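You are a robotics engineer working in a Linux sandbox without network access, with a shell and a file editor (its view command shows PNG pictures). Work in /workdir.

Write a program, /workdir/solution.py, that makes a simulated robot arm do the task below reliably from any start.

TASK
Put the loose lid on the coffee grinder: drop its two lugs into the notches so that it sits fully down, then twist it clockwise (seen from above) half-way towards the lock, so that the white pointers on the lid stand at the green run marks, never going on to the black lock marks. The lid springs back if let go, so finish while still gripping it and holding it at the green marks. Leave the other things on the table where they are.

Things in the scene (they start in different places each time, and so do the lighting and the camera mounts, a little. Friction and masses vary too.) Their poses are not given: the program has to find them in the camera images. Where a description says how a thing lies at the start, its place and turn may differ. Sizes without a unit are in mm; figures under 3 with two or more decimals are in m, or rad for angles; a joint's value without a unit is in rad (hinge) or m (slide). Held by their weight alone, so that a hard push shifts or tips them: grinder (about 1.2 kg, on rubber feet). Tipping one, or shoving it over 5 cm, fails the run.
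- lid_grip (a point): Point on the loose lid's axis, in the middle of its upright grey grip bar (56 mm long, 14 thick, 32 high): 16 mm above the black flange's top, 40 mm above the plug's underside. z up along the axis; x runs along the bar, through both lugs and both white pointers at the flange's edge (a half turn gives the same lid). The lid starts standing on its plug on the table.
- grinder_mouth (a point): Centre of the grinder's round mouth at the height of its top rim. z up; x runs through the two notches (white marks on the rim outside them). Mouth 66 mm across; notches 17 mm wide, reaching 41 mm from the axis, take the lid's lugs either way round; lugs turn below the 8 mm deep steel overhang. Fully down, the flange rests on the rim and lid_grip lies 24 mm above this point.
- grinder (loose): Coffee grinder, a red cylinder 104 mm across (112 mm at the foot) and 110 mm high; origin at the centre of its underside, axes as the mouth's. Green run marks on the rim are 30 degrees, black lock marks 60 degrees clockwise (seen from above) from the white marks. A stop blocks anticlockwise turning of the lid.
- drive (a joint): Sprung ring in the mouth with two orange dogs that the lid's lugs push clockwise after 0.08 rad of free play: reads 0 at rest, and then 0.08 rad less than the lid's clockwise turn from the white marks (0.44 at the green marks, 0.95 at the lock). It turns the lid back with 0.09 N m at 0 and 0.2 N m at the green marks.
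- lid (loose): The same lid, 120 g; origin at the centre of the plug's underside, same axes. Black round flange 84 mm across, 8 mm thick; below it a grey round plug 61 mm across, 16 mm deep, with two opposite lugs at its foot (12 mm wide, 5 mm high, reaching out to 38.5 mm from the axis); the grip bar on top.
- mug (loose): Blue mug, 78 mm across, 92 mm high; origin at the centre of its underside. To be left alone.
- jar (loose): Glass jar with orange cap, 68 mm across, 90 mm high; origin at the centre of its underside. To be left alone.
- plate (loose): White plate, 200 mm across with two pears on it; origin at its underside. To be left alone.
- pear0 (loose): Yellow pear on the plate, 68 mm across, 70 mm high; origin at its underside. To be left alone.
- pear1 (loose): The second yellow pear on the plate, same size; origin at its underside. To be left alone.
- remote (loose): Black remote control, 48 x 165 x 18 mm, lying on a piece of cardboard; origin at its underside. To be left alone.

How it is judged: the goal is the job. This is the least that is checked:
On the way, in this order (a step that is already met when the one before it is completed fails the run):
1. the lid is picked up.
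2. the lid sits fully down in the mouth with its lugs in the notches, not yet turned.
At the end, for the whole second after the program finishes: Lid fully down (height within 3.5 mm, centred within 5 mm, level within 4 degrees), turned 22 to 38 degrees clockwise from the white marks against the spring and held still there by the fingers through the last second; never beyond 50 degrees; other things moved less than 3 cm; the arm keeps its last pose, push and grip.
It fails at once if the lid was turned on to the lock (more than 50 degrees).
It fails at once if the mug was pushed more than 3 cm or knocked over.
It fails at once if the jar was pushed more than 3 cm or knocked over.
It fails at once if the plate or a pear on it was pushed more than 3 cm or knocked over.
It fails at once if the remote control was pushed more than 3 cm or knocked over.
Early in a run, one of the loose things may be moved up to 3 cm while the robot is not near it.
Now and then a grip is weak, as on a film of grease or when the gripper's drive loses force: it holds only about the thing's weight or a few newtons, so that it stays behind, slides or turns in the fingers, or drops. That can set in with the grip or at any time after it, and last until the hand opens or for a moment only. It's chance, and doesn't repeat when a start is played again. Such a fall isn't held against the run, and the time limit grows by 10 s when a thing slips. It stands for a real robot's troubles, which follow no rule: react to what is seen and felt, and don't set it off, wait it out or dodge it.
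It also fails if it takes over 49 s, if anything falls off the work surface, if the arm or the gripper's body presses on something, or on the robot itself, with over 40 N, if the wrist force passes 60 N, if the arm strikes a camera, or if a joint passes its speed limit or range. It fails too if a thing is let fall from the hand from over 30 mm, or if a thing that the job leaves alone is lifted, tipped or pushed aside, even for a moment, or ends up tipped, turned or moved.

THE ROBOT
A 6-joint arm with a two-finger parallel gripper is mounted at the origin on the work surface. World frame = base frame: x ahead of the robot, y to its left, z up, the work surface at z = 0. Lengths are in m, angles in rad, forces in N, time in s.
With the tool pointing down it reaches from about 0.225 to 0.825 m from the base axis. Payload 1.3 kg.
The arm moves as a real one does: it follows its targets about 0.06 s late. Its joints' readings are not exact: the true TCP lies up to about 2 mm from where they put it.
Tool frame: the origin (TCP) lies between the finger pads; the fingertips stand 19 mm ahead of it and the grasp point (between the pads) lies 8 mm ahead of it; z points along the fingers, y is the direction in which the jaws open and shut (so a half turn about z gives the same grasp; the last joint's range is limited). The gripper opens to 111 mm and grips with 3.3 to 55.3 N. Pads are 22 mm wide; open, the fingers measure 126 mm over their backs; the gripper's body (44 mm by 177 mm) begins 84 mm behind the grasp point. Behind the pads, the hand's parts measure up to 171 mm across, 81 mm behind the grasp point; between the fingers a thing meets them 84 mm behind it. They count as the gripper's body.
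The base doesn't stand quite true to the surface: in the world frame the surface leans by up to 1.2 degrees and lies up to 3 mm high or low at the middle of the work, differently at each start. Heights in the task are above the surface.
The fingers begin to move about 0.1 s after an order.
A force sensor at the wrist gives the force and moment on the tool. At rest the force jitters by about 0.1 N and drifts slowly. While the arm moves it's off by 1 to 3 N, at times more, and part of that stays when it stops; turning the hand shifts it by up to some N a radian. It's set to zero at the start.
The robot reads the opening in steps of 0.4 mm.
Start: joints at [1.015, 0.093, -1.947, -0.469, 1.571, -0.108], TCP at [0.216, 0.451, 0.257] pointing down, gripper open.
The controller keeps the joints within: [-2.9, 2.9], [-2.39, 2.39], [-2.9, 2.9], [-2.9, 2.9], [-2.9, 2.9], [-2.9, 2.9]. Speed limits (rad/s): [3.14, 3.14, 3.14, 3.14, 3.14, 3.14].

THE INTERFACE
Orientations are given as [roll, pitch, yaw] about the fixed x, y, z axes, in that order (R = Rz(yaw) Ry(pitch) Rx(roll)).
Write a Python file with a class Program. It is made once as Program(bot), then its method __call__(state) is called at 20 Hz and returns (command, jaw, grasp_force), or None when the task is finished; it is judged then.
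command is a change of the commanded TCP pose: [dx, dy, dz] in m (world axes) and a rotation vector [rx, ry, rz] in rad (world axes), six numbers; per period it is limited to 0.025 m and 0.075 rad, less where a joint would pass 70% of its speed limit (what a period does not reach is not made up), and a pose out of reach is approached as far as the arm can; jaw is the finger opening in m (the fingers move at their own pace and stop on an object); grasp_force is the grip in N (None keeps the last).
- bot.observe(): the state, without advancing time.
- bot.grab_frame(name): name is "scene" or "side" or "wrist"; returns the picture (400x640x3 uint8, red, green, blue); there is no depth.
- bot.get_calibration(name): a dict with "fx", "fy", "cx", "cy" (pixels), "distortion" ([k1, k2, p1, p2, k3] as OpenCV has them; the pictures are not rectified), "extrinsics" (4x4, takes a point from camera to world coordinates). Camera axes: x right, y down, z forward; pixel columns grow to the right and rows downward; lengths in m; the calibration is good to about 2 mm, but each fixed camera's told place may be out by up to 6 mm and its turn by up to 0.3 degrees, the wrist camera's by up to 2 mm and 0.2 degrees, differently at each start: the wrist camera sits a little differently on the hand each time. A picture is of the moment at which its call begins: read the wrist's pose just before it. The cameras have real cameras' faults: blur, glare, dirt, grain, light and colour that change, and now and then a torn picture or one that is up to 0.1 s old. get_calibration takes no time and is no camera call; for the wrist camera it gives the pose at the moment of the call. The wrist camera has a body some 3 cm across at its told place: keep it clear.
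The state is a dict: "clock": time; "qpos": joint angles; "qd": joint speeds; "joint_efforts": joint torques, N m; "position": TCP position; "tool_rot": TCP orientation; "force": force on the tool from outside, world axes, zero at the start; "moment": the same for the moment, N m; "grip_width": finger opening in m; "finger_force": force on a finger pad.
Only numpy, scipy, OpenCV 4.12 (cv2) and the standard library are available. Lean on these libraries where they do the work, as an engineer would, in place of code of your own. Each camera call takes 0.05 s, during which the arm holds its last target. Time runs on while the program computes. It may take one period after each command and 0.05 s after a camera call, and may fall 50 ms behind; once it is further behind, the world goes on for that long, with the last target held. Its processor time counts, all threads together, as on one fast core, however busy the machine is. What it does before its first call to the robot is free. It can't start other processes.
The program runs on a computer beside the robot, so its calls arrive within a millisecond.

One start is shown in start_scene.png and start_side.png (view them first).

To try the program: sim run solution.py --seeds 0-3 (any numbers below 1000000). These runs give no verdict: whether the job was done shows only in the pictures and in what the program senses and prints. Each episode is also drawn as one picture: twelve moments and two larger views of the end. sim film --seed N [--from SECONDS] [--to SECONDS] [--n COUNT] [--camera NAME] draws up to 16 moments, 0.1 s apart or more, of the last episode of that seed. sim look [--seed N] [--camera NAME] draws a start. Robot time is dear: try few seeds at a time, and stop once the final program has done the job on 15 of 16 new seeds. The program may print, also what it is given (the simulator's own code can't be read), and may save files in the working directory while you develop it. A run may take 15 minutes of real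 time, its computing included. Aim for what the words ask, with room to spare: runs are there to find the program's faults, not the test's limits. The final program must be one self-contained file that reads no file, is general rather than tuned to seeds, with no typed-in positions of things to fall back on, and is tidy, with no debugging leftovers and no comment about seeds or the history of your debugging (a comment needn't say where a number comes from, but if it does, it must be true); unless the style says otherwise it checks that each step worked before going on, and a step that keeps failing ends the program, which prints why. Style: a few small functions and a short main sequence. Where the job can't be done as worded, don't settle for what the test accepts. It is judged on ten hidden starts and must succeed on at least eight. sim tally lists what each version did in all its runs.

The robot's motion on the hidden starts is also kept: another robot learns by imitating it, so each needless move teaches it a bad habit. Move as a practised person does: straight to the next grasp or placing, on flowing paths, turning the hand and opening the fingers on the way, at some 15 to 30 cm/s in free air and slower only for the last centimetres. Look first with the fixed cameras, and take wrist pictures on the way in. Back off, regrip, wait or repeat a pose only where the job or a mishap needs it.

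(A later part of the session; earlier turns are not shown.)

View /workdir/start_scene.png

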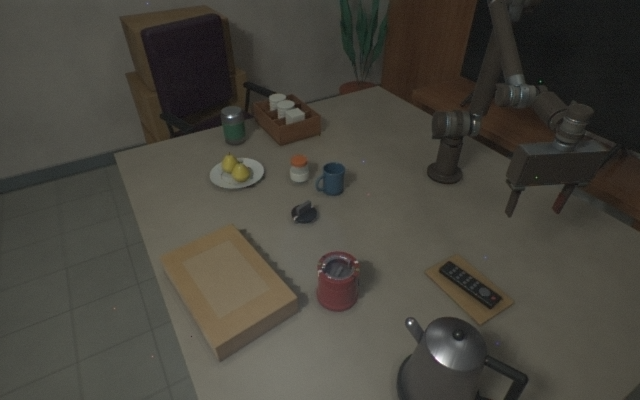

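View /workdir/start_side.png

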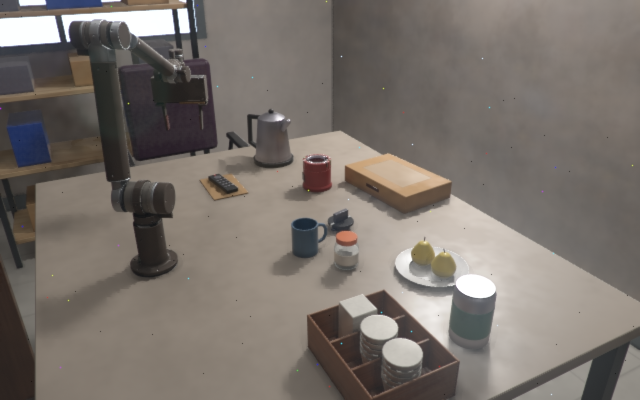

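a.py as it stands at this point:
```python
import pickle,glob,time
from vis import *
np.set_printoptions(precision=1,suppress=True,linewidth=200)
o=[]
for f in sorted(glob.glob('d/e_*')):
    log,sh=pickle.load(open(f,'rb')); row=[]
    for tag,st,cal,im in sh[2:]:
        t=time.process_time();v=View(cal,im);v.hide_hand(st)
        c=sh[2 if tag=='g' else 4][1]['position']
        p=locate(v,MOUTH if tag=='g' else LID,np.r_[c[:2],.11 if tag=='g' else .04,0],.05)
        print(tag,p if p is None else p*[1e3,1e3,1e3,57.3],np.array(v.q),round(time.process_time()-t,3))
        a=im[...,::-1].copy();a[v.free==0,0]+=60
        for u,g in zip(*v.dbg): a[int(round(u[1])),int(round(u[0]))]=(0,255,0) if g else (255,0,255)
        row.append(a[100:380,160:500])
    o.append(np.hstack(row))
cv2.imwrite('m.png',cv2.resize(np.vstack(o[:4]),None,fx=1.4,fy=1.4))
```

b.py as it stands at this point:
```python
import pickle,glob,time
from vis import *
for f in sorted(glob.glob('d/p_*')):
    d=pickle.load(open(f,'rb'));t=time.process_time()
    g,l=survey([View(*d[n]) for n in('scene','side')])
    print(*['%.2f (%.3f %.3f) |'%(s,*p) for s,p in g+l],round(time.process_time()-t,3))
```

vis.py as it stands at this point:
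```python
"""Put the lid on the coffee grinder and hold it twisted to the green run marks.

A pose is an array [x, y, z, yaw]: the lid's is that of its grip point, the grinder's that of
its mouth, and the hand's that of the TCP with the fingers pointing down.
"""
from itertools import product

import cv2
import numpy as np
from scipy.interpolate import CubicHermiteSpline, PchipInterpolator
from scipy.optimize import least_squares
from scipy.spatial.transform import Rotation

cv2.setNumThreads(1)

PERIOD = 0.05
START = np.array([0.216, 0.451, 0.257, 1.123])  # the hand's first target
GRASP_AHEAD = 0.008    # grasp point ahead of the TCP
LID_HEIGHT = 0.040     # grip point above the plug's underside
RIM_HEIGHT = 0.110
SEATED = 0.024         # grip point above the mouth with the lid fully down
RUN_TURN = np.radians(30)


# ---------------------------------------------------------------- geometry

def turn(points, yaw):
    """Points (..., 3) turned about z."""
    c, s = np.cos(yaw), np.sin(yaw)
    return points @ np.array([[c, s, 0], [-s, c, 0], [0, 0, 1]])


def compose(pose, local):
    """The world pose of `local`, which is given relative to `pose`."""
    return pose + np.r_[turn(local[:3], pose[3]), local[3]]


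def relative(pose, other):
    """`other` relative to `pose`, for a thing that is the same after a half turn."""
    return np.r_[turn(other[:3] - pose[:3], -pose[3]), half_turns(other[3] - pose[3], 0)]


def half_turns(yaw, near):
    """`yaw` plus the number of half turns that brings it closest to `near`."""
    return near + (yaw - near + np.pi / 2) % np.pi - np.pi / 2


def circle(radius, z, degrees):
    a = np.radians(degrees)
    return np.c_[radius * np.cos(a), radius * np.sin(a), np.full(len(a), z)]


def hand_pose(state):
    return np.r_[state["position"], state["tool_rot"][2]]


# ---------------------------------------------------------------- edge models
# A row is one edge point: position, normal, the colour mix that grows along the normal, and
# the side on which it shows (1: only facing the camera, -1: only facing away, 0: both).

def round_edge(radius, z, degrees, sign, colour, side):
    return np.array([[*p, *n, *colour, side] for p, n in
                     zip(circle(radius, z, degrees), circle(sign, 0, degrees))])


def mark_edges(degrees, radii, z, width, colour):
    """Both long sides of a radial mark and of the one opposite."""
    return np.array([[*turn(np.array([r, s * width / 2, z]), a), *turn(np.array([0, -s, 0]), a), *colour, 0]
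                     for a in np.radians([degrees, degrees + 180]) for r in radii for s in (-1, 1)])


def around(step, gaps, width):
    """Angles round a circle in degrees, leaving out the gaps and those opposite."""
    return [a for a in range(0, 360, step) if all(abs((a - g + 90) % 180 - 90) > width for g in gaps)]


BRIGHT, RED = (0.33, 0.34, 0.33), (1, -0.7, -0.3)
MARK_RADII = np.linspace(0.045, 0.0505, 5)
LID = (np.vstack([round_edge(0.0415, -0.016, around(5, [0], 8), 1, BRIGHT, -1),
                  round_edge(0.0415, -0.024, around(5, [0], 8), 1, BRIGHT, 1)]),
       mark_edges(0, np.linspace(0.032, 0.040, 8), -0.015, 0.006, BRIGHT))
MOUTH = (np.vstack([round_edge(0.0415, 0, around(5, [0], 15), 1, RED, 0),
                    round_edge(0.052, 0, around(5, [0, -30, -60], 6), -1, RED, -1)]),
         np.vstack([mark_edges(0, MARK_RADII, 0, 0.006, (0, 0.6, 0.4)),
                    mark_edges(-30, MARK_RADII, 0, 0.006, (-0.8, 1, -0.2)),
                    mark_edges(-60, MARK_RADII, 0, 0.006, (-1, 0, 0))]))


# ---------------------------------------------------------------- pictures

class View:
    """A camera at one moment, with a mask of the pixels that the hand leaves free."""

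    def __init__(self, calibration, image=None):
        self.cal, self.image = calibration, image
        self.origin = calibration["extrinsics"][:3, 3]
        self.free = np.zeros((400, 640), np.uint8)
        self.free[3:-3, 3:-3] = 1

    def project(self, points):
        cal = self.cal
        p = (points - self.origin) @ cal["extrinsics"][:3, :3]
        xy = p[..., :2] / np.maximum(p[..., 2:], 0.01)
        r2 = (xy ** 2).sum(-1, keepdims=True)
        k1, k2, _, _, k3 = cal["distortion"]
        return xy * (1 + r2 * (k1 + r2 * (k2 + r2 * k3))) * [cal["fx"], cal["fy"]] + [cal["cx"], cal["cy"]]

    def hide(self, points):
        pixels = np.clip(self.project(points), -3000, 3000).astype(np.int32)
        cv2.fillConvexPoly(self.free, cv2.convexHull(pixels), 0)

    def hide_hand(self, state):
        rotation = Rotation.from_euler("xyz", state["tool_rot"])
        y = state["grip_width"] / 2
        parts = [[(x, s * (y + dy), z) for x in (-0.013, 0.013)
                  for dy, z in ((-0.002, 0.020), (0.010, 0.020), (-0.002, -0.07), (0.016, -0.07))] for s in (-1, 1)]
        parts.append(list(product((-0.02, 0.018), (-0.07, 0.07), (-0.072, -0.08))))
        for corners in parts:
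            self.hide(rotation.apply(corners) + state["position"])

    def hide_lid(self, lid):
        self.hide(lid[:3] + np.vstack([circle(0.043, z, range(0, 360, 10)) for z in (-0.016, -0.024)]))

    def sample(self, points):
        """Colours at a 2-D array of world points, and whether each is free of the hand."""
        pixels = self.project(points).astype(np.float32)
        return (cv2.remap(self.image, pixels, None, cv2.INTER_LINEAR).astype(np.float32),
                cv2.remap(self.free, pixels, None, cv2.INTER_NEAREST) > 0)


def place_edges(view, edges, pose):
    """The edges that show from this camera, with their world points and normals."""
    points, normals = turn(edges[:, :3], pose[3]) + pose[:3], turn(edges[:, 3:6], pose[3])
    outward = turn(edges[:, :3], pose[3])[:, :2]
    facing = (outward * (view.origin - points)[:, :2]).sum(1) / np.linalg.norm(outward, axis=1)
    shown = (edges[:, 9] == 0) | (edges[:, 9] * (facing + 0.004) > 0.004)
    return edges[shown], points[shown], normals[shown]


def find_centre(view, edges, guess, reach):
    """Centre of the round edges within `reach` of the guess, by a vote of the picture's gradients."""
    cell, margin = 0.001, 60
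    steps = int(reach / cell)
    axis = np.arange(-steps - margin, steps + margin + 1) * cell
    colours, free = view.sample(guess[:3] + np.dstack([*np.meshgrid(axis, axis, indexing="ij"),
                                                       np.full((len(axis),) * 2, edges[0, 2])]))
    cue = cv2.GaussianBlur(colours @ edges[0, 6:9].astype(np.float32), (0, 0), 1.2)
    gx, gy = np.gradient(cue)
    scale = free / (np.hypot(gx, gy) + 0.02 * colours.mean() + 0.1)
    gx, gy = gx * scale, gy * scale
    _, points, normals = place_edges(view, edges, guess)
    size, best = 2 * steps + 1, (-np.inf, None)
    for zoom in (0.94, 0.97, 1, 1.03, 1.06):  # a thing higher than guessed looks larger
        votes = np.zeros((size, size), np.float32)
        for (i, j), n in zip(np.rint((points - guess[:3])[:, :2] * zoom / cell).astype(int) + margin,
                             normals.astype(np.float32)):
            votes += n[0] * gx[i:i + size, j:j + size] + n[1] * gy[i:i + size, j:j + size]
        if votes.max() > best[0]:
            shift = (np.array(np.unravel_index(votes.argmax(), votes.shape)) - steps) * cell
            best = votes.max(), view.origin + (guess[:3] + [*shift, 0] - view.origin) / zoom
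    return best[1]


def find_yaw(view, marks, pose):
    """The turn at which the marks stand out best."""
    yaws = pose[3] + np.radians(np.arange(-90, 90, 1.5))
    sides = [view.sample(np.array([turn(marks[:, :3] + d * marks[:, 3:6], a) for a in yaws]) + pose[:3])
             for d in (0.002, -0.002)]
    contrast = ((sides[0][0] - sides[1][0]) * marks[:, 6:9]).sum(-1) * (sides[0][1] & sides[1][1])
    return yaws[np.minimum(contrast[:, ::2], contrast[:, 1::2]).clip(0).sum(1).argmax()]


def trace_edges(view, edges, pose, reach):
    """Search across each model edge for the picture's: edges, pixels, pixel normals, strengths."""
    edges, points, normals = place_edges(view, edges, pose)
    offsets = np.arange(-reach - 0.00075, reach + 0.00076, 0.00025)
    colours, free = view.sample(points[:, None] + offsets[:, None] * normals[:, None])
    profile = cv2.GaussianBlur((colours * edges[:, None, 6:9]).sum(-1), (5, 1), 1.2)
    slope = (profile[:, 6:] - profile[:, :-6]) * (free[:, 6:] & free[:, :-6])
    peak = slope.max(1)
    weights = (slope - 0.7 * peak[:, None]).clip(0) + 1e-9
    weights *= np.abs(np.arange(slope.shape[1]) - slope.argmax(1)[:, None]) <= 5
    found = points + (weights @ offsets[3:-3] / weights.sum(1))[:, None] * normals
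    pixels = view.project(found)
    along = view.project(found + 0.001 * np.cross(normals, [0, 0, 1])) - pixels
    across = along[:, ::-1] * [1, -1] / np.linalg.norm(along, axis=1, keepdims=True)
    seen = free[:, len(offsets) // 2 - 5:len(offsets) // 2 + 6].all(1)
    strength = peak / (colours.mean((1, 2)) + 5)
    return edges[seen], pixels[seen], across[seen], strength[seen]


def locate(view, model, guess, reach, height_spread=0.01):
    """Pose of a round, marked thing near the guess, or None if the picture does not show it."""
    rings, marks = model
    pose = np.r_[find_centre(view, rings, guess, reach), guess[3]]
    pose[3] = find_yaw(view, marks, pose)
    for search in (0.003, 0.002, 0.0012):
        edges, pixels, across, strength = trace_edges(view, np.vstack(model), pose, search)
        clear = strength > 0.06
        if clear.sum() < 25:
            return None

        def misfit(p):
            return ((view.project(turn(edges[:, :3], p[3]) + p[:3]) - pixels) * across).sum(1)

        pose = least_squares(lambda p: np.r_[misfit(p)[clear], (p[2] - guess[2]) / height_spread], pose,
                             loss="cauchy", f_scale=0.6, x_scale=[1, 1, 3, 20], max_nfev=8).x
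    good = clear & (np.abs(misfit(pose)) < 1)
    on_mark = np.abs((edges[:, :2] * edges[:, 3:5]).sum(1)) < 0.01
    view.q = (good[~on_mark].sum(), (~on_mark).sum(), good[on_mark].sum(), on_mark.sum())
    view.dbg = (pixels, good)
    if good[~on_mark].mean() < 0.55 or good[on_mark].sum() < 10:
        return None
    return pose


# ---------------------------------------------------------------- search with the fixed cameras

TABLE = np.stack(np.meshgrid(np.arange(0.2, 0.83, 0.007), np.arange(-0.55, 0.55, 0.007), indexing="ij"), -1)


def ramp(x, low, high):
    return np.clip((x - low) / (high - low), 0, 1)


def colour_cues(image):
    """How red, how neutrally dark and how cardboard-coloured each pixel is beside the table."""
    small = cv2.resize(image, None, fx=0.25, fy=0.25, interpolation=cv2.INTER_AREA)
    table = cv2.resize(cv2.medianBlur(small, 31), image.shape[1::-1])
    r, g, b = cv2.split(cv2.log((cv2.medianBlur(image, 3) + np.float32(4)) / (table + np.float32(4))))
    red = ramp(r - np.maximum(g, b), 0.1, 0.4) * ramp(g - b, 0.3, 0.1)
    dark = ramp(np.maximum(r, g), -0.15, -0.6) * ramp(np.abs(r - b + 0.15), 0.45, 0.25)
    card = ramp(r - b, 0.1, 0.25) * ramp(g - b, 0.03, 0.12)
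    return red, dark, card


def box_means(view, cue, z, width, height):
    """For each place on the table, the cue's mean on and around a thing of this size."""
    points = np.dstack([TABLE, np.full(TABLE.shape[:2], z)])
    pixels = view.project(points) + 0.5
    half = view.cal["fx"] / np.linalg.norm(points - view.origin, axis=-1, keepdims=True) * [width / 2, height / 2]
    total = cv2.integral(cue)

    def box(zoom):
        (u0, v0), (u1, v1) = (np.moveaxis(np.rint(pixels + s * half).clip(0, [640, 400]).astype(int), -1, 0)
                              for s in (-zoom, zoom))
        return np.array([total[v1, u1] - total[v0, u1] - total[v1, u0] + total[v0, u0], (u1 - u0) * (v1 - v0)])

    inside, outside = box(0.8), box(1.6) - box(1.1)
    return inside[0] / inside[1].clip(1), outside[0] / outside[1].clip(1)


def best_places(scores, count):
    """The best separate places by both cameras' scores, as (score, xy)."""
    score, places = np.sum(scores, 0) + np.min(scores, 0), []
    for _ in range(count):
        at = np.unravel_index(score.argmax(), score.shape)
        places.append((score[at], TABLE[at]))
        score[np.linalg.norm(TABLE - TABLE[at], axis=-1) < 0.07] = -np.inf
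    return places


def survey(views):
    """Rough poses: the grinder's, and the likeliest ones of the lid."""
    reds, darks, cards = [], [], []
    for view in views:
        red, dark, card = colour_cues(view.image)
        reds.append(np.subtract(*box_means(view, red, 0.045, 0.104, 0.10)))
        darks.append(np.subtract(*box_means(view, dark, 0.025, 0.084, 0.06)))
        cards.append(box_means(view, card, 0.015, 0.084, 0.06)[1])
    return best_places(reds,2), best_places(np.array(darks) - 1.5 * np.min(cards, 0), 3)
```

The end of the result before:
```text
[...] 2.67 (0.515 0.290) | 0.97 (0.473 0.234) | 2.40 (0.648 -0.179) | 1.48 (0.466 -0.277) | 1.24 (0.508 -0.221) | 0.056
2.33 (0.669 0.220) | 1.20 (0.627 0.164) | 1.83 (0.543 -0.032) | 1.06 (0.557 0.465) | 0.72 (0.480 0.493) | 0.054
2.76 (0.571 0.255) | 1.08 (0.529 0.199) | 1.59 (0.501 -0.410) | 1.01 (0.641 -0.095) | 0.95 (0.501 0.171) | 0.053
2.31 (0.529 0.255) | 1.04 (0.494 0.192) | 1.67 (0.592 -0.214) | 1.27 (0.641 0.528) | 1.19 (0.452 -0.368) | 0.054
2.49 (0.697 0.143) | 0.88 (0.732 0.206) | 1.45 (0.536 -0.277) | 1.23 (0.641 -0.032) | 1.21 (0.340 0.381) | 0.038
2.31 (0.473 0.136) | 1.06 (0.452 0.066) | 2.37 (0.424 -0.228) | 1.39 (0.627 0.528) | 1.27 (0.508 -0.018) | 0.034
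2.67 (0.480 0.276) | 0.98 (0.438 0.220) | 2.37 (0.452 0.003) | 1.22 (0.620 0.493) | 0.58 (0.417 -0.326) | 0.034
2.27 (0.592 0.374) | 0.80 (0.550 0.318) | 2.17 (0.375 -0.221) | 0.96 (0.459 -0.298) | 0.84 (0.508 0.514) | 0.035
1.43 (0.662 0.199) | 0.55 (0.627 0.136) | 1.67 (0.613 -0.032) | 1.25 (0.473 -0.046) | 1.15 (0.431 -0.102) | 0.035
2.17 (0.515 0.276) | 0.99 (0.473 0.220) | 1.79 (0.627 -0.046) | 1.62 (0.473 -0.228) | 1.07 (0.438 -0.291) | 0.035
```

```bash
cd /workdir; cat > c.py <<'E'
import pickle,glob
from vis import *
o=[]
for f in sorted(glob.glob('d/p_*')):
    d=pickle.load(open(f,'rb'));row=[]
    for n in('scene','side'):
        image=d[n][1]
        small = cv2.resize(image, None, fx=0.25, fy=0.25, interpolation=cv2.INTER_AREA)
        table = cv2.resize(cv2.medianBlur(small, 31), image.shape[1::-1])
        r, g, b = cv2.split(cv2.log((cv2.GaussianBlur(image,(0,0),1) + np.float32(4)) / (table + np.float32(4))))
        x=np.dstack([ramp(b-r,0,.8),colour_cues(image)[1],ramp(b-r,.4,.41)*ramp(r,-.1,-.11)])
        row.append((x[110:310,190:410] if n=='scene' else x[140:340,260:480])*255)
    o.append(np.hstack(row))
cv2.imwrite('m.png',np.vstack([np.hstack(o[i:i+4]) for i in range(0,16,4)]))
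E
python3 c.py; python3 a.py >/dev/null; cp m.png m2.png; python3 c.py
```

View /workdir/m.png

```text
[ WARN:0@0.706] global loadsave.cpp:1063 imwrite_ Unsupported depth image for selected encoder is fallbacked to CV_8U.
[ WARN:0@0.958] global loadsave.cpp:1063 imwrite_ Unsupported depth image for selected encoder is fallbacked to CV_8U.
```

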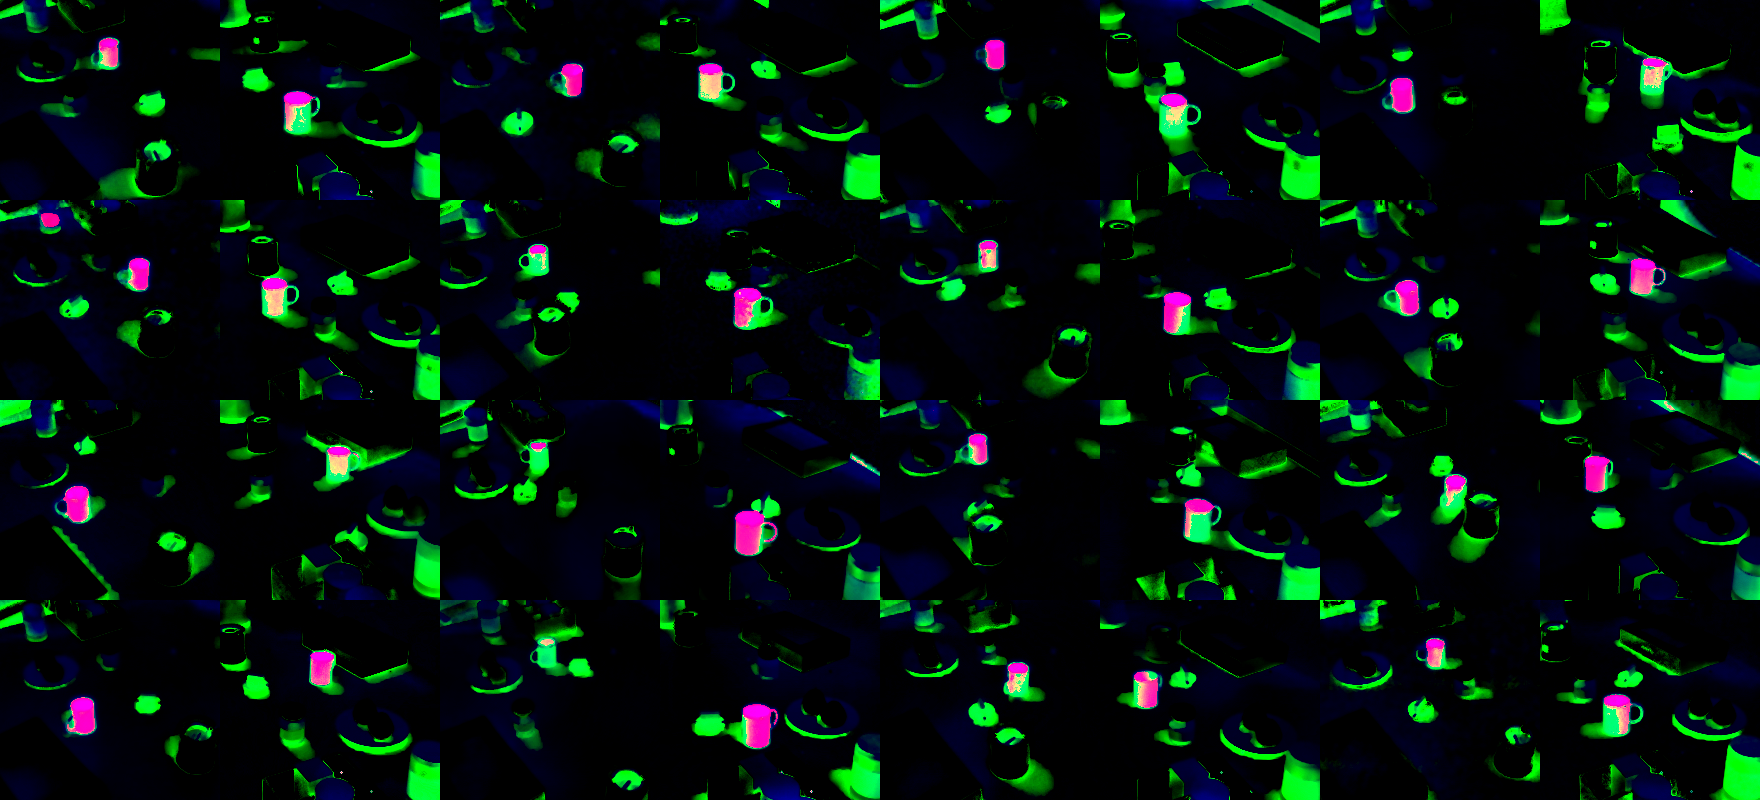

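```bash
cd /workdir; python3 - <<'E'
s=open('vis.py').read()
s=s.replace("dark = ramp(np.maximum(r, g), -0.15, -0.6) * ramp(np.abs(r - b + 0.15), 0.45, 0.25)","dark = ramp(g, -0.15, -0.7) * ramp(np.abs(r - b + 0.03), 0.28, 0.16)")
s=s.replace("""    cue = cv2.GaussianBlur(colours @ edges[0, 6:9].astype(np.float32), (0, 0), 1.2)
    gx, gy = np.gradient(cue)
    scale = free / (np.hypot(gx, gy) + 0.02 * colours.mean() + 0.1)
""","""    cue = cv2.GaussianBlur(colours @ edges[0, 6:9].astype(np.float32), (0, 0), 1.0)
    gx, gy = np.gradient(cue - 0.7 * cv2.GaussianBlur(cue, (0, 0), 3))  # sharp edges, not shadows
    scale = free / (np.hypot(gx, gy) + 0.04 * colours.mean() + 0.1)
""")
s=s.replace("for zoom in (0.94, 0.97, 1, 1.03, 1.06):","for zoom in np.arange(0.94, 1.07, 0.02):")
open('vis.py','w').write(s)
E
python3 a.py;python3 b.py
```

```text
g [603.4 264.3 106.7  30.4] [73 74 60 60] 0.029
g [603.9 264.2 107.3  30.4] [41 42 30 36] 0.026
l [440.6   2.9  39.4  -8.3] [58 60 24 32] 0.025
l [444.2   3.2  44.6  -8.7] [34 49 28 32] 0.029
g [532.8 275.4 114.7 -33.7] [73 75 50 50] 0.025
g [533.2 275.  115.3 -33.6] [52 53 42 45] 0.026
l [705.4  -6.7  41.3  65.3] [58 61 31 32] 0.021
l [705.2  -7.2  40.5  65.3] [51 54 28 32] 0.028
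g [554.3  45.  106.5   4.9] [85 87 54 54] 0.027
g [554.5  44.5 106.7   4.8] [47 49 42 42] 0.027
l [ 514.2 -376.6   32.4  -18.6] [63 63 23 32] 0.021
l [ 514.1 -377.    32.3  -18.9] [48 53 20 32] 0.024
g [482.1 144.3 109.1 -28.7] [86 88 46 46] 0.026
g [482.  144.2 109.3 -28.7] [76 78 29 29] 0.028
l [584.5 -21.7  36.6 -15.4] [64 64 27 32] 0.02
l [584.4 -21.9  36.7 -15.2] [46 51 31 32] 0.02
g [632.9  92.4 108.8 -29.2] [77 79 53 53] 0.026
g [633.   92.1 108.9 -29.2] [66 71 49 50] 0.026
l [493.2 -14.7  40.8 -32.8] [56 59 16 19] 0.021
l [493.  -15.1  40.6 -32.6] [50 55 16 16] 0.022
g [538.3 133.6 109.4 -15.2] [78 81 55 55] 0.025
g [538.3 133.2 109.5 -15.3] [54 57 40 40] 0.025
l [ 707.4 -124.1   34.    22.7] [59 60 23 32] 0.02
l [ 707.1 -124.4   33.6   22.3] [56 57 16 31] 0.022
2.10 (0.620 0.283) | 0.92 (0.662 0.339) | 2.03 (0.466 0.024) | 0.97 (0.571 0.465) | 0.85 (0.627 0.521) | 0.041
2.76 (0.543 0.297) | 1.14 (0.508 0.234) | 1.72 (0.697 -0.018) | 0.69 (0.522 0.465) | 0.55 (0.585 0.206) | 0.037
2.60 (0.487 0.143) | 1.33 (0.452 0.080) | 1.97 (0.599 -0.004) | 1.33 (0.585 0.472) | 1.03 (0.627 0.528) | 0.035
2.33 (0.571 0.059) | 1.50 (0.529 0.003) | 1.39 (0.543 -0.375) | 1.09 (0.529 0.472) | 0.97 (0.620 0.521) | 0.035
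2.75 (0.550 0.150) | 1.21 (0.515 0.087) | 1.87 (0.690 -0.102) | 0.73 (0.578 0.059) | 0.69 (0.648 0.500) | 0.034
2.39 (0.634 0.115) | 1.07 (0.599 0.052) | 2.13 (0.494 -0.032) | 1.05 (0.536 -0.263) | 0.95 (0.543 0.465) | 0.035
2.67 (0.515 0.290) | 0.97 (0.473 0.234) | 1.47 (0.655 -0.172) | 0.85 (0.669 0.549) | 0.55 (0.494 0.521) | 0.035
2.33 (0.669 0.220) | 1.20 (0.627 0.164) | 1.76 (0.543 -0.032) | 0.97 (0.557 0.465) | 0.63 (0.480 0.493) | 0.035
2.76 (0.571 0.255) | 1.08 (0.529 0.199) | 1.43 (0.501 -0.410) | 0.90 (0.501 0.171) | 0.70 (0.550 0.472) | 0.037
2.31 (0.529 0.255) | 1.04 (0.494 0.192) | 1.56 (0.592 -0.207) | 1.11 (0.641 0.528) | 0.65 (0.536 0.465) | 0.038
2.49 (0.697 0.143) | 0.88 (0.732 0.206) | 1.22 (0.648 -0.011) | 1.13 (0.340 0.381) | 0.78 (0.648 0.542) | 0.041
2.31 (0.473 0.136) | 1.06 (0.452 0.066) | 2.35 (0.424 -0.228) | 1.25 (0.634 0.528) | 0.89 (0.571 0.458) | 0.037
2.67 (0.480 0.276) | 0.98 (0.438 0.220) | 2.31 (0.452 0.003) | 1.07 (0.620 0.493) | 0.53 (0.417 -0.326) | 0.037
2.27 (0.592 0.374) | 0.80 (0.550 0.318) | 2.12 (0.375 -0.221) | 0.71 (0.606 -0.550) | 0.65 (0.536 0.297) | 0.034
1.43 (0.662 0.199) | 0.55 (0.627 0.136) | 1.53 (0.613 -0.032) | 0.98 (0.592 0.115) | 0.81 (0.550 0.465) | 0.034
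2.17 (0.515 0.276) | 0.99 (0.473 0.220) | 1.71 (0.627 -0.046) | 0.78 (0.445 0.213) | 0.63 (0.452 0.332) | 0.036
```

```bash
cd /workdir; cat > c.py <<'E'
import pickle,glob
from vis import *
log,sh=pickle.load(open(sorted(glob.glob('d/e_*'))[0],'rb'))
tag,st,cal,im=sh[-1];v=View(cal,im);v.hide_hand(st);g=np.r_[st['position'][:2],.04,0]
print(find_centre(v,LID[0],g,.05));locate(v,LID,g,.05)
a=cv2.resize(cv2.convertScaleAbs(im[...,::-1],alpha=2.5),None,fx=4,fy=4)
for u,g in zip(*v.dbg): cv2.circle(a,(int(u[0]*4+2),int(u[1]*4+2)),2,(0,255,0) if g else (255,0,255),-1)
cv2.imwrite('m.png',a[550:1350,1000:1900])
E
python3 c.py
```

View /workdir/m.png

```text
[0.44187779 0.00274628 0.04      ]
```

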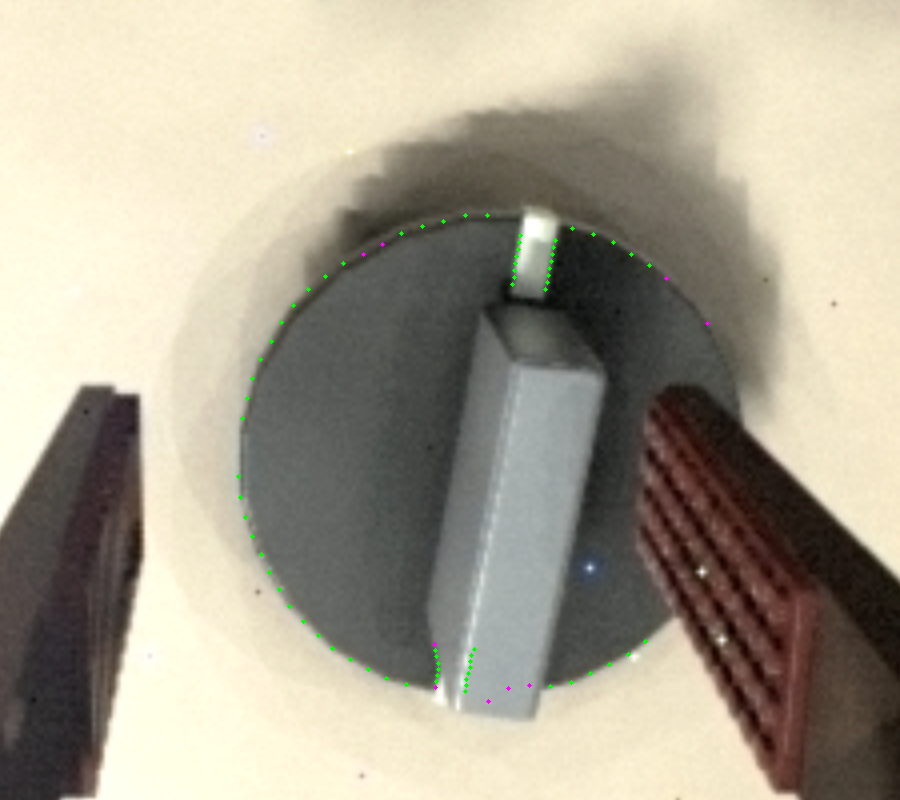

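```bash
cd /workdir; cat > c.py <<'E'
import pickle,glob
from vis import *
np.set_printoptions(precision=2,suppress=True,linewidth=200)
log,sh=pickle.load(open(sorted(glob.glob('d/e_*'))[0],'rb'))
for k in(-2,-1):
  tag,st,cal,im=sh[k];v=View(cal,im);v.hide_hand(st);g=np.r_[st['position'][:2],.04,0]
  p=locate(v,LID,g,.05);print(p*1000,v.origin,st['qd'])
  e,px,ac,s=trace_edges(v,LID[0],p,.002)
  r=((v.project(turn(e[:,:3],p[3])+p[:3])-px)*ac).sum(1)
  a=np.degrees(np.arctan2(e[:,1],e[:,0]));i=a.argsort()
  print(*['%d:%.1f'%(x,y) for x,y in zip(a[i],r[i])])
E
python3 c.py
```

```text
[ 440.56    2.87   39.37 -144.04] [0.53 0.04 0.33] [-0.    0.    0.   -0.   -0.01 -0.  ]
-170:-0.3 -165:-0.5 -160:0.1 -155:0.1 -150:-0.2 -145:0.0 -140:0.1 -135:-0.1 -130:0.1 -125:0.1 -120:0.0 -114:0.1 -109:0.1 -85:-0.1 -80:-0.1 -75:-0.3 -69:-0.3 -64:-0.4 -59:-1.3 -55:-1.5 -50:-1.7 -45:-1.5 -35:-0.9 -30:-0.9 -24:-0.1 -19:0.4 -14:0.3 -10:0.6 10:0.4 15:0.3 19:0.4 25:0.8 29:0.4 35:-2.2 40:0.5 45:-0.3 50:0.3 55:0.1 59:-0.3 65:-0.0 70:0.0 75:-0.4 80:-0.1 85:-0.2 90:-0.3 100:-0.3 105:-0.5 110:-0.3 115:-0.2 119:-0.3 125:0.7 130:0.6 135:0.4 140:0.3 145:0.3 150:-0.0 155:0.2 160:0.3 165:-0.1 170:0.2
[ 439.92    2.57   38.19 -149.75] [0.53 0.04 0.25] [ 0.    0.01 -0.    0.   -0.    0.  ]
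-170:-1.0 -165:1.7 -160:1.4 -155:-0.0 -150:-0.4 -145:-0.2 -140:-0.2 -135:-0.5 -130:-0.3 -45:-1.8 -35:-1.4 -30:-0.8 -24:-0.4 -19:-0.5 -14:-0.1 -10:0.4 10:0.3 15:0.0 19:0.7 25:0.6 29:0.4 35:1.0 40:0.9 45:0.4 50:0.2 55:-0.2 59:-0.4 65:-0.4 70:0.0 75:-0.3 80:-0.3 85:-0.2 90:-0.5 100:-0.4 105:-0.3 110:0.1 115:0.4 119:1.2 125:0.7 130:1.4 135:0.1 140:0.4 145:0.4 150:-0.1 155:0.2 160:0.2 165:-0.3 170:0.1
```

```bash
cd /workdir; python3 - <<'E'
s=open('vis.py').read()
s=s.replace("-0.015, 0.006, BRIGHT))","-0.015, 0.006, BRIGHT),\n       np.array(list(product((-0.028, 0.028), (-0.007, 0.007), (-0.016, 0.016)))))")
s=s.replace("0.006, (-1, 0, 0))]))","0.006, (-1, 0, 0))]),\n         None)")
s=s.replace("# the side on which it shows (1: only facing the camera, -1: only facing away, 0: both).","# the side on which it shows (1: only facing the camera, -1: only facing away, 0: both).\n# A model is its round edges, its marks' edges and the corners of a part that hides some of them.")
a=s.index("class View"); b=s.index("def place_edges")
s=s[:a]+'''class View:
    """A picture with its calibration, and the outlines of what stands in the way."""

    def __init__(self, calibration, image=None, hidden=()):
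        self.cal, self.image, self.hidden = calibration, image, list(hidden)
        self.origin = calibration["extrinsics"][:3, 3]
        self.free = np.zeros((400, 640), np.uint8)
        self.free[3:-3, 3:-3] = 1
        for corners in self.hidden:
            pixels = np.rint(self.project(corners)).clip(-3000, 3000).astype(np.int32)
            cv2.fillConvexPoly(self.free, cv2.convexHull(pixels), 0)

    def behind(self, corners):
        """The same view without what a convex part with these corners hides."""
        return View(self.cal, self.image, self.hidden + [corners])

    def project(self, points):
        cal = self.cal
        p = (points - self.origin) @ cal["extrinsics"][:3, :3]
        xy = p[..., :2] / np.maximum(p[..., 2:], 0.01)
        r2 = (xy ** 2).sum(-1, keepdims=True)
        k1, k2, _, _, k3 = cal["distortion"]
        return xy * (1 + r2 * (k1 + r2 * (k2 + r2 * k3))) * [cal["fx"], cal["fy"]] + [cal["cx"], cal["cy"]]

    def sample(self, points):
        """Colours at a 2-D array of world points, and whether each is in plain sight."""
        pixels = self.project(points).astype(np.float32)
        return (cv2.remap(self.image, pixels, None, cv2.INTER_LINEAR).astype(np.float32),
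                cv2.remap(self.free, pixels, None, cv2.INTER_NEAREST) > 0)


def hand_parts(state):
    """World corners of the two fingers and of the gripper's body."""
    y = state["grip_width"] / 2
    parts = [[(x, s * (y + dy), z) for x in (-0.013, 0.013)
              for dy, z in ((-0.002, 0.02), (0.01, 0.02), (-0.002, -0.07), (0.016, -0.07))] for s in (-1, 1)]
    parts.append(list(product((-0.02, 0.018), (-0.07, 0.07), (-0.072, -0.08))))
    return [Rotation.from_euler("xyz", state["tool_rot"]).apply(part) + state["position"] for part in parts]


def flange(lid):
    return lid[:3] + np.vstack([circle(0.043, z, range(0, 360, 10)) for z in (-0.016, -0.024)])


'''+s[b:]
s=s.replace("""    rings, marks = model
""","""    rings, marks, solid = model
""").replace("""    for search in (0.003, 0.002, 0.0012):
        edges, pixels, across, strength = trace_edges(view, np.vstack(model), pose, search)""","""    if solid is not None:
        view0, view = view, view.behind(turn(solid, pose[3]) + pose[:3])
    else: view0 = view
    for search, loss in ((0.003, "soft_l1"), (0.002, "soft_l1"), (0.0015, "cauchy")):
        edges, pixels, across, strength = trace_edges(view, np.vstack([rings, marks]), pose, search)""").replace('loss="cauchy"','loss=loss').replace("max_nfev=8","max_nfev=12").replace("view.q =","view0.q =").replace("view.dbg =","view0.dbg =")
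s=s.replace("np.arange(-0.55, 0.55, 0.007)","np.arange(-0.52, 0.44, 0.007)")
s=s.replace("""    return best_places(reds,2), best_places(np.array(darks) - 1.5 * np.min(cards, 0), 3)
""","""    lids = np.array(darks) - 1.5 * np.min(cards, 0)  # the remote is dark too, but lies on cardboard
    return ([np.r_[xy, RIM_HEIGHT, 0] for xy in best_places(reds, 1)],
            [np.r_[xy, LID_HEIGHT, 0] for xy in best_places(lids, 3)])
""").replace("""        places.append((score[at], TABLE[at]))
""","""        if score[at] > 0.4:
            places.append(TABLE[at])
""").replace("scores, as (score, xy).","scores.").replace("Rough poses: the grinder's, and the likeliest ones of the lid.","The likeliest rough poses of the grinder and of the lid, as two lists.")
open('vis.py','w').write(s)
E
sed -i 's/v=View(cal,im);v.hide_hand(st)/v=View(cal,im,hand_parts(st))/' a.py; python3 a.py | grep ^l
cat > mot.py <<'E'


# ---------------------------------------------------------------- the arm

class Mishap(Exception):
    """A step did not work."""


class Arm:
    """Follows a smooth path that can be planned anew while under way."""

    def __init__(self, bot):
        self.bot, self.state = bot, bot.observe()
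        self.jaw, self.force = OPEN, GRIP
        self.target = START.copy()  # what the controller has been told
        self.trim = np.zeros(4)     # makes up for friction in the joints
        self.hold(START)

    @property
    def pose(self):
        return hand_pose(self.state)

    @property
    def time_left(self):
        return self.path.x[-1] - self.state["clock"]

    def planned(self, delay=0.0, order=0):
        return self.path(np.clip(self.state["clock"] + delay, *self.path.x[[0, -1]]), order)

    def hold(self, pose):
        self.path = CubicHermiteSpline(self.state["clock"] + np.array([-1, 0]), [pose, pose], np.zeros((2, 4)))

    def plan(self, *legs):
        """Flow from the present motion through (pose, mean speed) legs and stop at the last."""
        poses, times = [self.planned()], [self.state["clock"]]
        for pose, speed in legs:
            step = pose - poses[-1]
            poses.append(pose)
            times.append(times[-1] + max(np.linalg.norm(step[:3]) / speed, abs(step[3]) / TURN_SPEED, 0.25))
        rates = PchipInterpolator(times, poses)(times, 1)
        rates[0], rates[-1] = self.planned(order=1), 0
        self.path = CubicHermiteSpline(times, poses, rates)

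    def step(self, ahead=PERIOD):
        """One period along the path."""
        if np.linalg.norm(self.planned(order=1)[:2]) < 0.03:
            error = (self.planned(-LAG) - self.pose) * [1, 1, 0, 0]
            self.trim = np.clip(self.trim + 0.2 * error, -0.005, 0.005)
        else:
            self.trim *= 0.8
        move = self.planned(ahead) + self.trim - self.target
        move[:3] *= min(1, 0.024 / (np.linalg.norm(move[:3]) + 1e-9))
        move[3] = np.clip(move[3], -0.074, 0.074)
        self.target += move
        self.state = yield np.r_[move[:3], 0, 0, move[3]], self.jaw, self.force

    def picture(self):
        """A wrist picture on the move, and the hand's pose at that moment."""
        yield from self.step(ahead=1.5 * PERIOD)  # the camera call costs a period
        state = self.bot.observe()
        view = View(self.bot.get_calibration("wrist"), self.bot.grab_frame("wrist"), hand_parts(state))
        self.state = self.bot.observe()
        return view, hand_pose(state)

    def run(self, until=0.0, check=lambda: None):
        """Follow the path until only `until` seconds of it are left."""
        while self.time_left > until:
            yield from self.step()
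            check()
E
```

```text
l [440.6   2.8  39.3  -8. ] [56 58 16 16] 0.038
l [440.    2.4  38.5  -8.1] [43 45 16 16] 0.037
l [705.5  -6.7  41.4  65.3] [56 61 28 28] 0.034
l [705.2  -7.2  40.5  65.3] [51 54 23 23] 0.036
l [ 514.1 -376.6   32.3  -18.4] [59 60 16 16] 0.035
l [ 514.  -377.1   32.2  -18.4] [47 49 16 16] 0.036
l [584.5 -21.7  36.5 -15.2] [60 61 17 18] 0.034
l [584.4 -21.9  36.6 -15.2] [46 48 16 16] 0.033
l [493.2 -14.7  40.9 -32.8] [56 60 16 16] 0.032
l [493.  -15.1  40.6 -32.6] [49 55 16 16] 0.035
l [ 707.4 -124.1   34.    22.7] [59 60 22 22] 0.033
l [ 707.1 -124.4   33.7   22.6] [56 57 16 16] 0.033
```

```bash
cd /workdir; python3 - <<'E'
s=open('mot.py').read()
a=s.index("    def plan(");b=s.index("    def step(")
s=s[:a]+'''    def plan(self, *legs):
        """Flow from the present motion through legs of (pose, mean speed, climb rate at its end)."""
        times, poses, rates = [self.state["clock"]], [self.planned()], [self.planned(order=1)]
        for pose, speed, climb in legs:
            step = pose - poses[-1]
            times.append(times[-1] + max(np.linalg.norm(step[:3]) / speed, abs(step[3]) / TURN_SPEED,
                                         np.sqrt(np.linalg.norm(step[:2]) / 0.15), np.sqrt(abs(step[3]) / 1.2), 0.15))
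            poses.append(pose)
            rates.append([0, 0, climb, 0])
        self.path = CubicHermiteSpline(times, poses, rates)

'''+s[b:]
s+='''

def above(pose, height):
    return pose + [0, 0, height, 0]


def hand_for(lid, held):
    """The hand's pose that puts the lid at `lid` when it sits at `held` in the hand."""
    yaw = lid[3] - held[3]
    return np.r_[lid[:3] - turn(held[:3], yaw), yaw]


def facing(pose, yaw):
    """The pose, the way round that is nearest to `yaw` and leaves the last joint room."""
    outward = np.arctan2(pose[1], pose[0])
    return np.r_[pose[:3], half_turns(pose[3], np.clip(yaw, outward - 0.5, outward + 0.7))]


# ---------------------------------------------------------------- the job

class Program:
    def __init__(self, bot):
        self.arm = Arm(bot)
        self.lid = self.mouth = self.held = None
        self.job = self.main()
        self.started = False

    def __call__(self, state):
        try:
            command = self.job.send(state if self.started else None)
        except StopIteration:
            return None
        self.started = True
        return command

    def main(self):
        try:
            self.look_around()
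            yield from self.pick_up()
            yield from self.carry()
            yield from self.seat()
            yield from self.twist()
        except Mishap as mishap:
            print("Stopped:", mishap)

    def look_around(self):
        bot = self.arm.bot
        mouths, lids = survey([View(bot.get_calibration(name), bot.grab_frame(name)) for name in ("scene", "side")])
        self.arm.state = bot.observe()
        if not mouths or not lids:
            raise Mishap("the fixed cameras do not show the grinder and the lid")
        self.mouth, self.lid = mouths[0], lids[0]

    def home_in(self, goal, look, height, sink, check=lambda: None):
        """Swing in to `height` above goal(), sinking at `sink`; look() corrects the goal on the way."""
        arm = self.arm

        def head_on():
            arm.plan((above(goal(), height), FAST, -sink), (above(goal(), height - 0.02), sink / 2, 0))

        head_on()
        for distance in (0.2, 0.1):
            while np.linalg.norm(arm.pose[:2] - goal()[:2]) > distance and arm.time_left > 0:
                yield from arm.step()
                check()
            yield from look()
            head_on()
            for _ in range(3):
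                yield from arm.step()
        yield from arm.run(until=0.04 / sink - LAG, check=check)
        for _ in range(4):
            before = goal()
            if (yield from look()):
                change = np.abs(goal() - before)
                if change[:2].max() < 0.012 and change[3] < 0.15:
                    return
                arm.plan((above(goal(), height - 0.01), FAST, 0))
                yield from arm.run(until=-LAG, check=check)
        raise Mishap("the wrist camera does not find it")

    def see_lid(self):
        view, hand = yield from self.arm.picture()
        found = locate(view, LID, self.lid, 0.05)
        if found is not None:
            self.lid = facing(found, hand[3])
        return found is not None

    def see_mouth(self):
        view, hand = yield from self.arm.picture()
        lid = locate(view, LID, compose(hand, self.held), 0.012, 0.003)
        if lid is not None:
            self.held = relative(hand, lid)
        yield from self.arm.step()
        found = locate(view.behind(flange(compose(hand, self.held))), MOUTH, self.mouth, 0.05)
        if found is not None:
            self.mouth = facing(found, hand[3])
        return found is not None

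    def check_grip(self):
        if self.arm.state["grip_width"] < 0.009:
            raise Mishap("the lid slipped out of the fingers")

    def pick_up(self):
        arm = self.arm
        self.lid[3] = np.arctan2(self.lid[1], self.lid[0]) + 0.3
        yield from self.home_in(lambda: above(self.lid, GRASP_AHEAD), self.see_lid, 0.10, 0.12)
        grasp = above(self.lid, GRASP_AHEAD)
        arm.plan((above(grasp, 0.03), 0.12, -0.1), (grasp, 0.06, 0))
        yield from arm.run()
        arm.jaw = 0.0
        for _ in range(20):
            yield from arm.step()
            if arm.state["finger_force"] > GRIP / 2:
                break
        self.check_grip()
        self.held = relative(arm.pose, self.lid) * [1, 0, 1, 0]

    def seated_pose(self):
        return hand_for(above(self.mouth, SEATED), self.held)

    def carry(self):
        arm = self.arm
        self.mouth[3] = arm.pose[3]
        arm.plan((above(arm.planned(), 0.115), 0.15, 0.18))
        yield from arm.run(until=PERIOD, check=self.check_grip)
        yield from self.home_in(self.seated_pose, self.see_mouth, 0.06, 0.06, self.check_grip)

    def seat(self):
        arm = self.arm
        goal = self.seated_pose()
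        arm.plan((above(goal, 0.022), 0.05, -0.035), (above(goal, -0.008), 0.03, -0.02))
        free = []
        while arm.time_left > -0.3:
            yield from arm.step()
            self.check_grip()
            if arm.pose[2] > goal[2] + 0.021 or not free:
                free.append(arm.state["force"][2])
            elif arm.state["force"][2] - np.mean(free) > 5:
                break
        arm.hold(np.r_[goal[:2], arm.pose[2] - 0.001, goal[3]])
        if arm.pose[2] > goal[2] + 0.008:
            raise Mishap("the lid did not go in")

    def twist(self):
        arm = self.arm
        lid = compose(arm.planned(), self.held)
        arm.plan((hand_for(lid - [0, 0, 0, RUN_TURN], self.held), FAST, 0))
        yield from arm.run(until=-0.3, check=self.check_grip)
        yield from self.see_mouth()
        print("turn", np.degrees(relative(compose(arm.pose, self.held), self.mouth)[3]))
'''
open('mot.py','w').write(s)
s=open('vis.py').read()
s=s.replace("RUN_TURN = np.radians(30)\n","""RUN_TURN = np.radians(30)
OPEN, GRIP = 0.05, 40.0  # finger opening, grip force
FAST, TURN_SPEED = 0.21, 0.8  # mean speeds in free air
LAG = 0.08             # how late the arm follows
""").replace(", PchipInterpolator","")
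open('solution.py','w').write(s+open('mot.py').read())
E
cat > harness.py <<'E'

import pickle as _pk, time as _t
np.set_printoptions(precision=1,suppress=True,linewidth=200)
_LOG=dict(states=[],fits=[],frames=[]);_P=[]
_locate=locate
def locate(view,model,guess,*a,**k):
    r=_locate(view,model,guess,*a,**k); arm=_P[0].arm; h=arm.pose
    S=[1e3,1e3,1e3,57.3]; n='lid' if model is LID else 'mouth'
    _LOG['fits'].append((arm.state['clock'],n,view.cal,view.image,view.hidden,guess.copy(),a,k,r,h))
    if VERBOSE: print('%.2f'%arm.state['clock'],n,None if r is None else r*S,np.array(getattr(view,'q',0)),'hand',h*S,'held',None if _P[0].held is None else _P[0].held*S)
    return r
_Prog=Program
class Program(_Prog):
    def __init__(s,bot):
        _P.append(s); g=bot.grab_frame
        class B:
            observe=staticmethod(bot.observe);get_calibration=staticmethod(bot.get_calibration)
            def grab_frame(_,n):
                c=bot.get_calibration(n);im=g(n)
                if n!='wrist': _LOG['frames'].append((n,c,im))
                return im
        super().__init__(B())
    def __call__(s,st):
        c=super().__call__(st)
        if c is not None: c=FAULT(s,st,c)
        _LOG['states'].append((st,s.arm.planned(),s.arm.target.copy(),c))
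        if c is None:
            f='d/r_%d.pkl'%(_t.time()*1000);_pk.dump(_LOG,open(f,'wb'));print(f)
        return c
VERBOSE=True
def FAULT(s,st,c): return c
E
cat solution.py harness.py > dev.py; sim run dev.py --seeds 0-3
```

```text
seed 0: ran (13.45 s)
  peaks (forces smoothed over 0.04 s; joint_speed as a share of its limit): {'wrist_N': 12.82, 'joint_speed': 0.58}
  printed:
    2.35 lid [695.6 -23.7  36.7  64.7] [60 60 20 20] hand [580.6  94.3 233.1  27.4] held None
    2.75 lid [696.  -21.8  40.   65.3] [61 62 16 16] hand [647.6  26.6 209.4  34.8] held None
    3.60 lid [708.   -8.6  41.3  65.1] [59 60 20 20] hand [698.  -22.8 136.5  65.2] held None
    4.15 lid [707.8  -8.8  40.7  65.3] [56 57 16 16] hand [707.9  -9.3 139.8  65.3] held None
    7.30 lid [627.  149.2 227.1  65.1] [42 42 16 16] hand [616.2 162.8 234.6  64.8] held [ 1.4 -0.  -7.4  0. ]
    7.35 mouth [537.3 275.6 117.3 146.5] [75 93 43 60] hand [610.9 178.3 234.8  65.4] held [ 1.4 -1.6 -7.6  0.1]
    7.60 lid [584.2 227.7 224.   67.4] [39 42 16 16] hand [575.  239.7 231.1  68.6] held [ 1.4 -1.6 -7.6  0.1]
    7.65 mouth [536.  274.8 115.  146.3] [74 77 29 30] hand [570.7 249.5 231.1  69.7] held [ 1.3 -1.6 -7.5  0.2]
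    9.50 lid None [36 43  8 16] hand [536.4 271.  200.6 146.5] held [ 1.3 -1.6 -7.5  0.2]
    9.55 mouth [538.7 276.6 116.6 146.2] [18 19 29 29] hand [535.8 271.  197.9 146.4] held [ 1.3 -1.6 -7.5  0.2]
    12.10 lid None [20 45  7 16] hand [537.9 273.8 145.8 116.4] held [ 1.3 -1.6 -7.5  0.2]
    12.15 mouth [538.3 275.3 115.5 145.9] [32 32 29 30] hand [537.9 273.8 145.8 116.4] held [ 1.3 -1.6 -7.5  0.2]
    turn 29.287156249750726
    d/r_1799214788704.pkl
seed 1: ran (10.85 s)
  peaks (forces smoothed over 0.04 s; joint_speed as a share of its limit): {'wrist_N': 7.56, 'joint_speed': 0.5}
  printed:
    1.65 lid [448.3  17.1  35.9  -7.5] [59 61 28 28] hand [388.7 156.4 228.2  33.9] held None
    1.95 lid [448.8  19.3  38.2  -7.8] [55 56 23 23] hand [423.   91.7 210.4  23. ] held None
    2.85 lid [450.6  21.3  40.6  -8.3] [51 54 16 16] hand [449.   17.9 133.8  -8.5] held None
    5.80 lid [532.7 144.9 216.7  -8.5] [42 42 14 16] hand [543.4 162.  226.4  -8.4] held [ 0.8 -0.  -8.4 -0. ]
    5.85 mouth [605.8 265.1 107.5  29.9] [87 90 57 60] hand [543.3 175.9 226.3  -7.9] held [ 0.6  0.3 -9.1  0. ]
    6.10 lid [576.9 222.2 214.6  -5. ] [42 43 15 16] hand [583.3 232.1 222.5  -2.2] held [ 0.6  0.3 -9.1  0. ]
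    6.15 mouth [604.6 265.1 107.2  30.2] [66 67 38 40] hand [582.3 239.3 221.   -0.2] held [ 0.5  0.6 -9.1 -0.1]
    7.00 lid [607.1 267.3 185.8  30.9] [40 44 16 16] hand [606.5 265.3 192.   30.7] held [ 0.5  0.6 -9.1 -0.1]
    7.05 mouth [604.5 263.9 107.5  30. ] [ 8  8 23 23] hand [606.2 263.9 189.7  30.6] held [ 0.4  0.7 -9.7  0.2]
    9.50 lid None [22 44  8 16] hand [604.  263.6 140.4   0.4] held [ 0.4  0.7 -9.7  0.2]
    9.55 mouth [604.3 264.5 107.9  29.7] [32 33 28 30] hand [604.  263.6 140.4   0.4] held [ 0.4  0.7 -9.7  0.2]
    turn 29.088693470216736
    d/r_1799214786421.pkl
seed 2: ran (8.75 s)
  peaks (forces smoothed over 0.04 s; joint_speed as a share of its limit): {'wrist_N': 5.87, 'joint_speed': 0.43}
  printed:
    2.05 lid [584.6 -26.5  33.2 -15.5] [56 58 22 22] hand [492.7 113.7 229.3  29.2] held None
    2.45 lid [584.6 -23.5  35.5 -15.5] [64 64 31 31] hand [549.7  34.4 205.4  12.8] held None
    3.30 lid [584.7 -20.9  36.5 -15.5] [50 53 16 16] hand [585.  -24.3 131.5 -15.9] held None
    5.50 lid [584.2 -22.6 139.9 -15.3] [44 44 16 16] hand [584.  -21.5 158.6 -15.7] held [-0.2 -0.  -9.  -0. ]
    5.55 mouth None 0 hand [585.8 -21.4 166.4 -15.7] held [-0.3 -1.3 -8.1  0.3]
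    6.20 lid [527.8  74.5 208.2 -15.4] [34 42 16 16] hand [521.2  85.4 217.1 -15.9] held [-0.3 -1.3 -8.1  0.3]
    6.25 mouth [491.6 135.1 144.  -31.7] [22 34 10 10] hand [517.9  96.1 217.1 -15.4] held [-0.1 -1.5 -8.9  0.4]
    6.95 lid [494.9 136.  226.7 -31.9] [41 42 16 16] hand [496.  137.4 233.1 -32.1] held [-0.1 -1.5 -8.9  0.4]
    7.00 mouth None 0 hand [494.8 137.4 230.  -32.1] held [-0.1 -1.1 -8.5  0.1]
    7.10 lid [494.2 136.7 219.6 -32. ] [41 42 16 16] hand [494.1 137.5 225.3 -32.1] held [-0.1 -1.1 -8.5  0.1]
    7.15 mouth None 0 hand [493.2 137.4 223.  -32.1] held [-0.1 -1.1 -8.5  0.1]
    7.25 lid [492.8 136.6 213.6 -31.9] [41 42 16 16] hand [493.3 137.4 220.4 -32.1] held [-0.1 -1.1 -8.5  0.1]
    7.30 mouth None 0 hand [492.7 137.3 219.  -32.1] held [-0.1 -1.2 -8.5  0.2]
    7.40 lid [492.1 136.4 210.2 -31.9] [41 42 16 16] hand [492.9 137.2 218.  -32.1] held [-0.1 -1.2 -8.5  0.2]
    7.45 mouth None 0 hand [492.6 137.3 217.6 -32.1] held [-0.2 -1.2 -8.4  0.2]
    Stopped: the wrist camera does not find it
    d/r_1799214785212.pkl
seed 3: ran (13.3 s)
  peaks (forces smoothed over 0.04 s; joint_speed as a share of its limit): {'wrist_N': 6.93, 'joint_speed': 0.37}
  printed:
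    3.25 lid [ 532.8 -379.6   29.9  -18.7] [64 64 29 29] hand [ 483.2 -222.2  242.1   -2.4] held None
    3.65 lid [ 533.5 -378.    31.2  -18.6] [64 64 29 31] hand [ 514.3 -306.2  213.8  -10.9] held None
    4.50 lid [ 513.8 -376.2   31.9  -18.4] [43 45 16 16] hand [ 536.2 -376.2  126.7  -18.6] held None
    5.05 lid [ 514.5 -376.5   33.5  -18.5] [55 55 16 16] hand [ 512.8 -377.8  129.2  -18.5] held None
    8.50 lid None [41 43  8 16] hand [ 551.2 -100.4  240.1  -19.1] held [ 0.6  0.  -8.3  0. ]
    8.55 mouth [556.9  45.8 109.8   5.3] [85 89 56 60] hand [553.6 -84.  239.5 -18. ] held [ 0.6  0.  -8.3  0. ]
    8.80 lid None [39 43  8 16] hand [559.8 -19.5 237.4 -15.1] held [ 0.6  0.  -8.3  0. ]
    8.85 mouth [555.6  46.3 108.3   5.1] [63 65 53 60] hand [560.1  -7.3 236.6 -13.9] held [ 0.6  0.  -8.3  0. ]
    9.60 lid None [40 42  8 16] hand [555.   45.3 194.6   5. ] held [ 0.6  0.  -8.3  0. ]
    9.65 mouth [554.8  45.3 109.1   4.9] [18 18 24 24] hand [554.3  45.5 192.2   5. ] held [ 0.6  0.  -8.3  0. ]
    11.95 lid None [27 43  8 16] hand [552.9  46.3 145.7 -24.7] held [ 0.6  0.  -8.3  0. ]
    12.00 mouth [554.2  45.7 108.8   4.5] [31 33 30 30] hand [552.9  46.3 145.7 -24.7] held [ 0.6  0.  -8.3  0. ]
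    turn 29.22517673293809
    d/r_1799214788380.pkl
seed 0 drawn, picture: /workdir/pics/film_26_0.png
seed 1 drawn, picture: /workdir/pics/film_26_1.png
seed 2 drawn, picture: /workdir/pics/film_26_2.png
seed 3 drawn, picture: /workdir/pics/film_26_3.png
4 run
```

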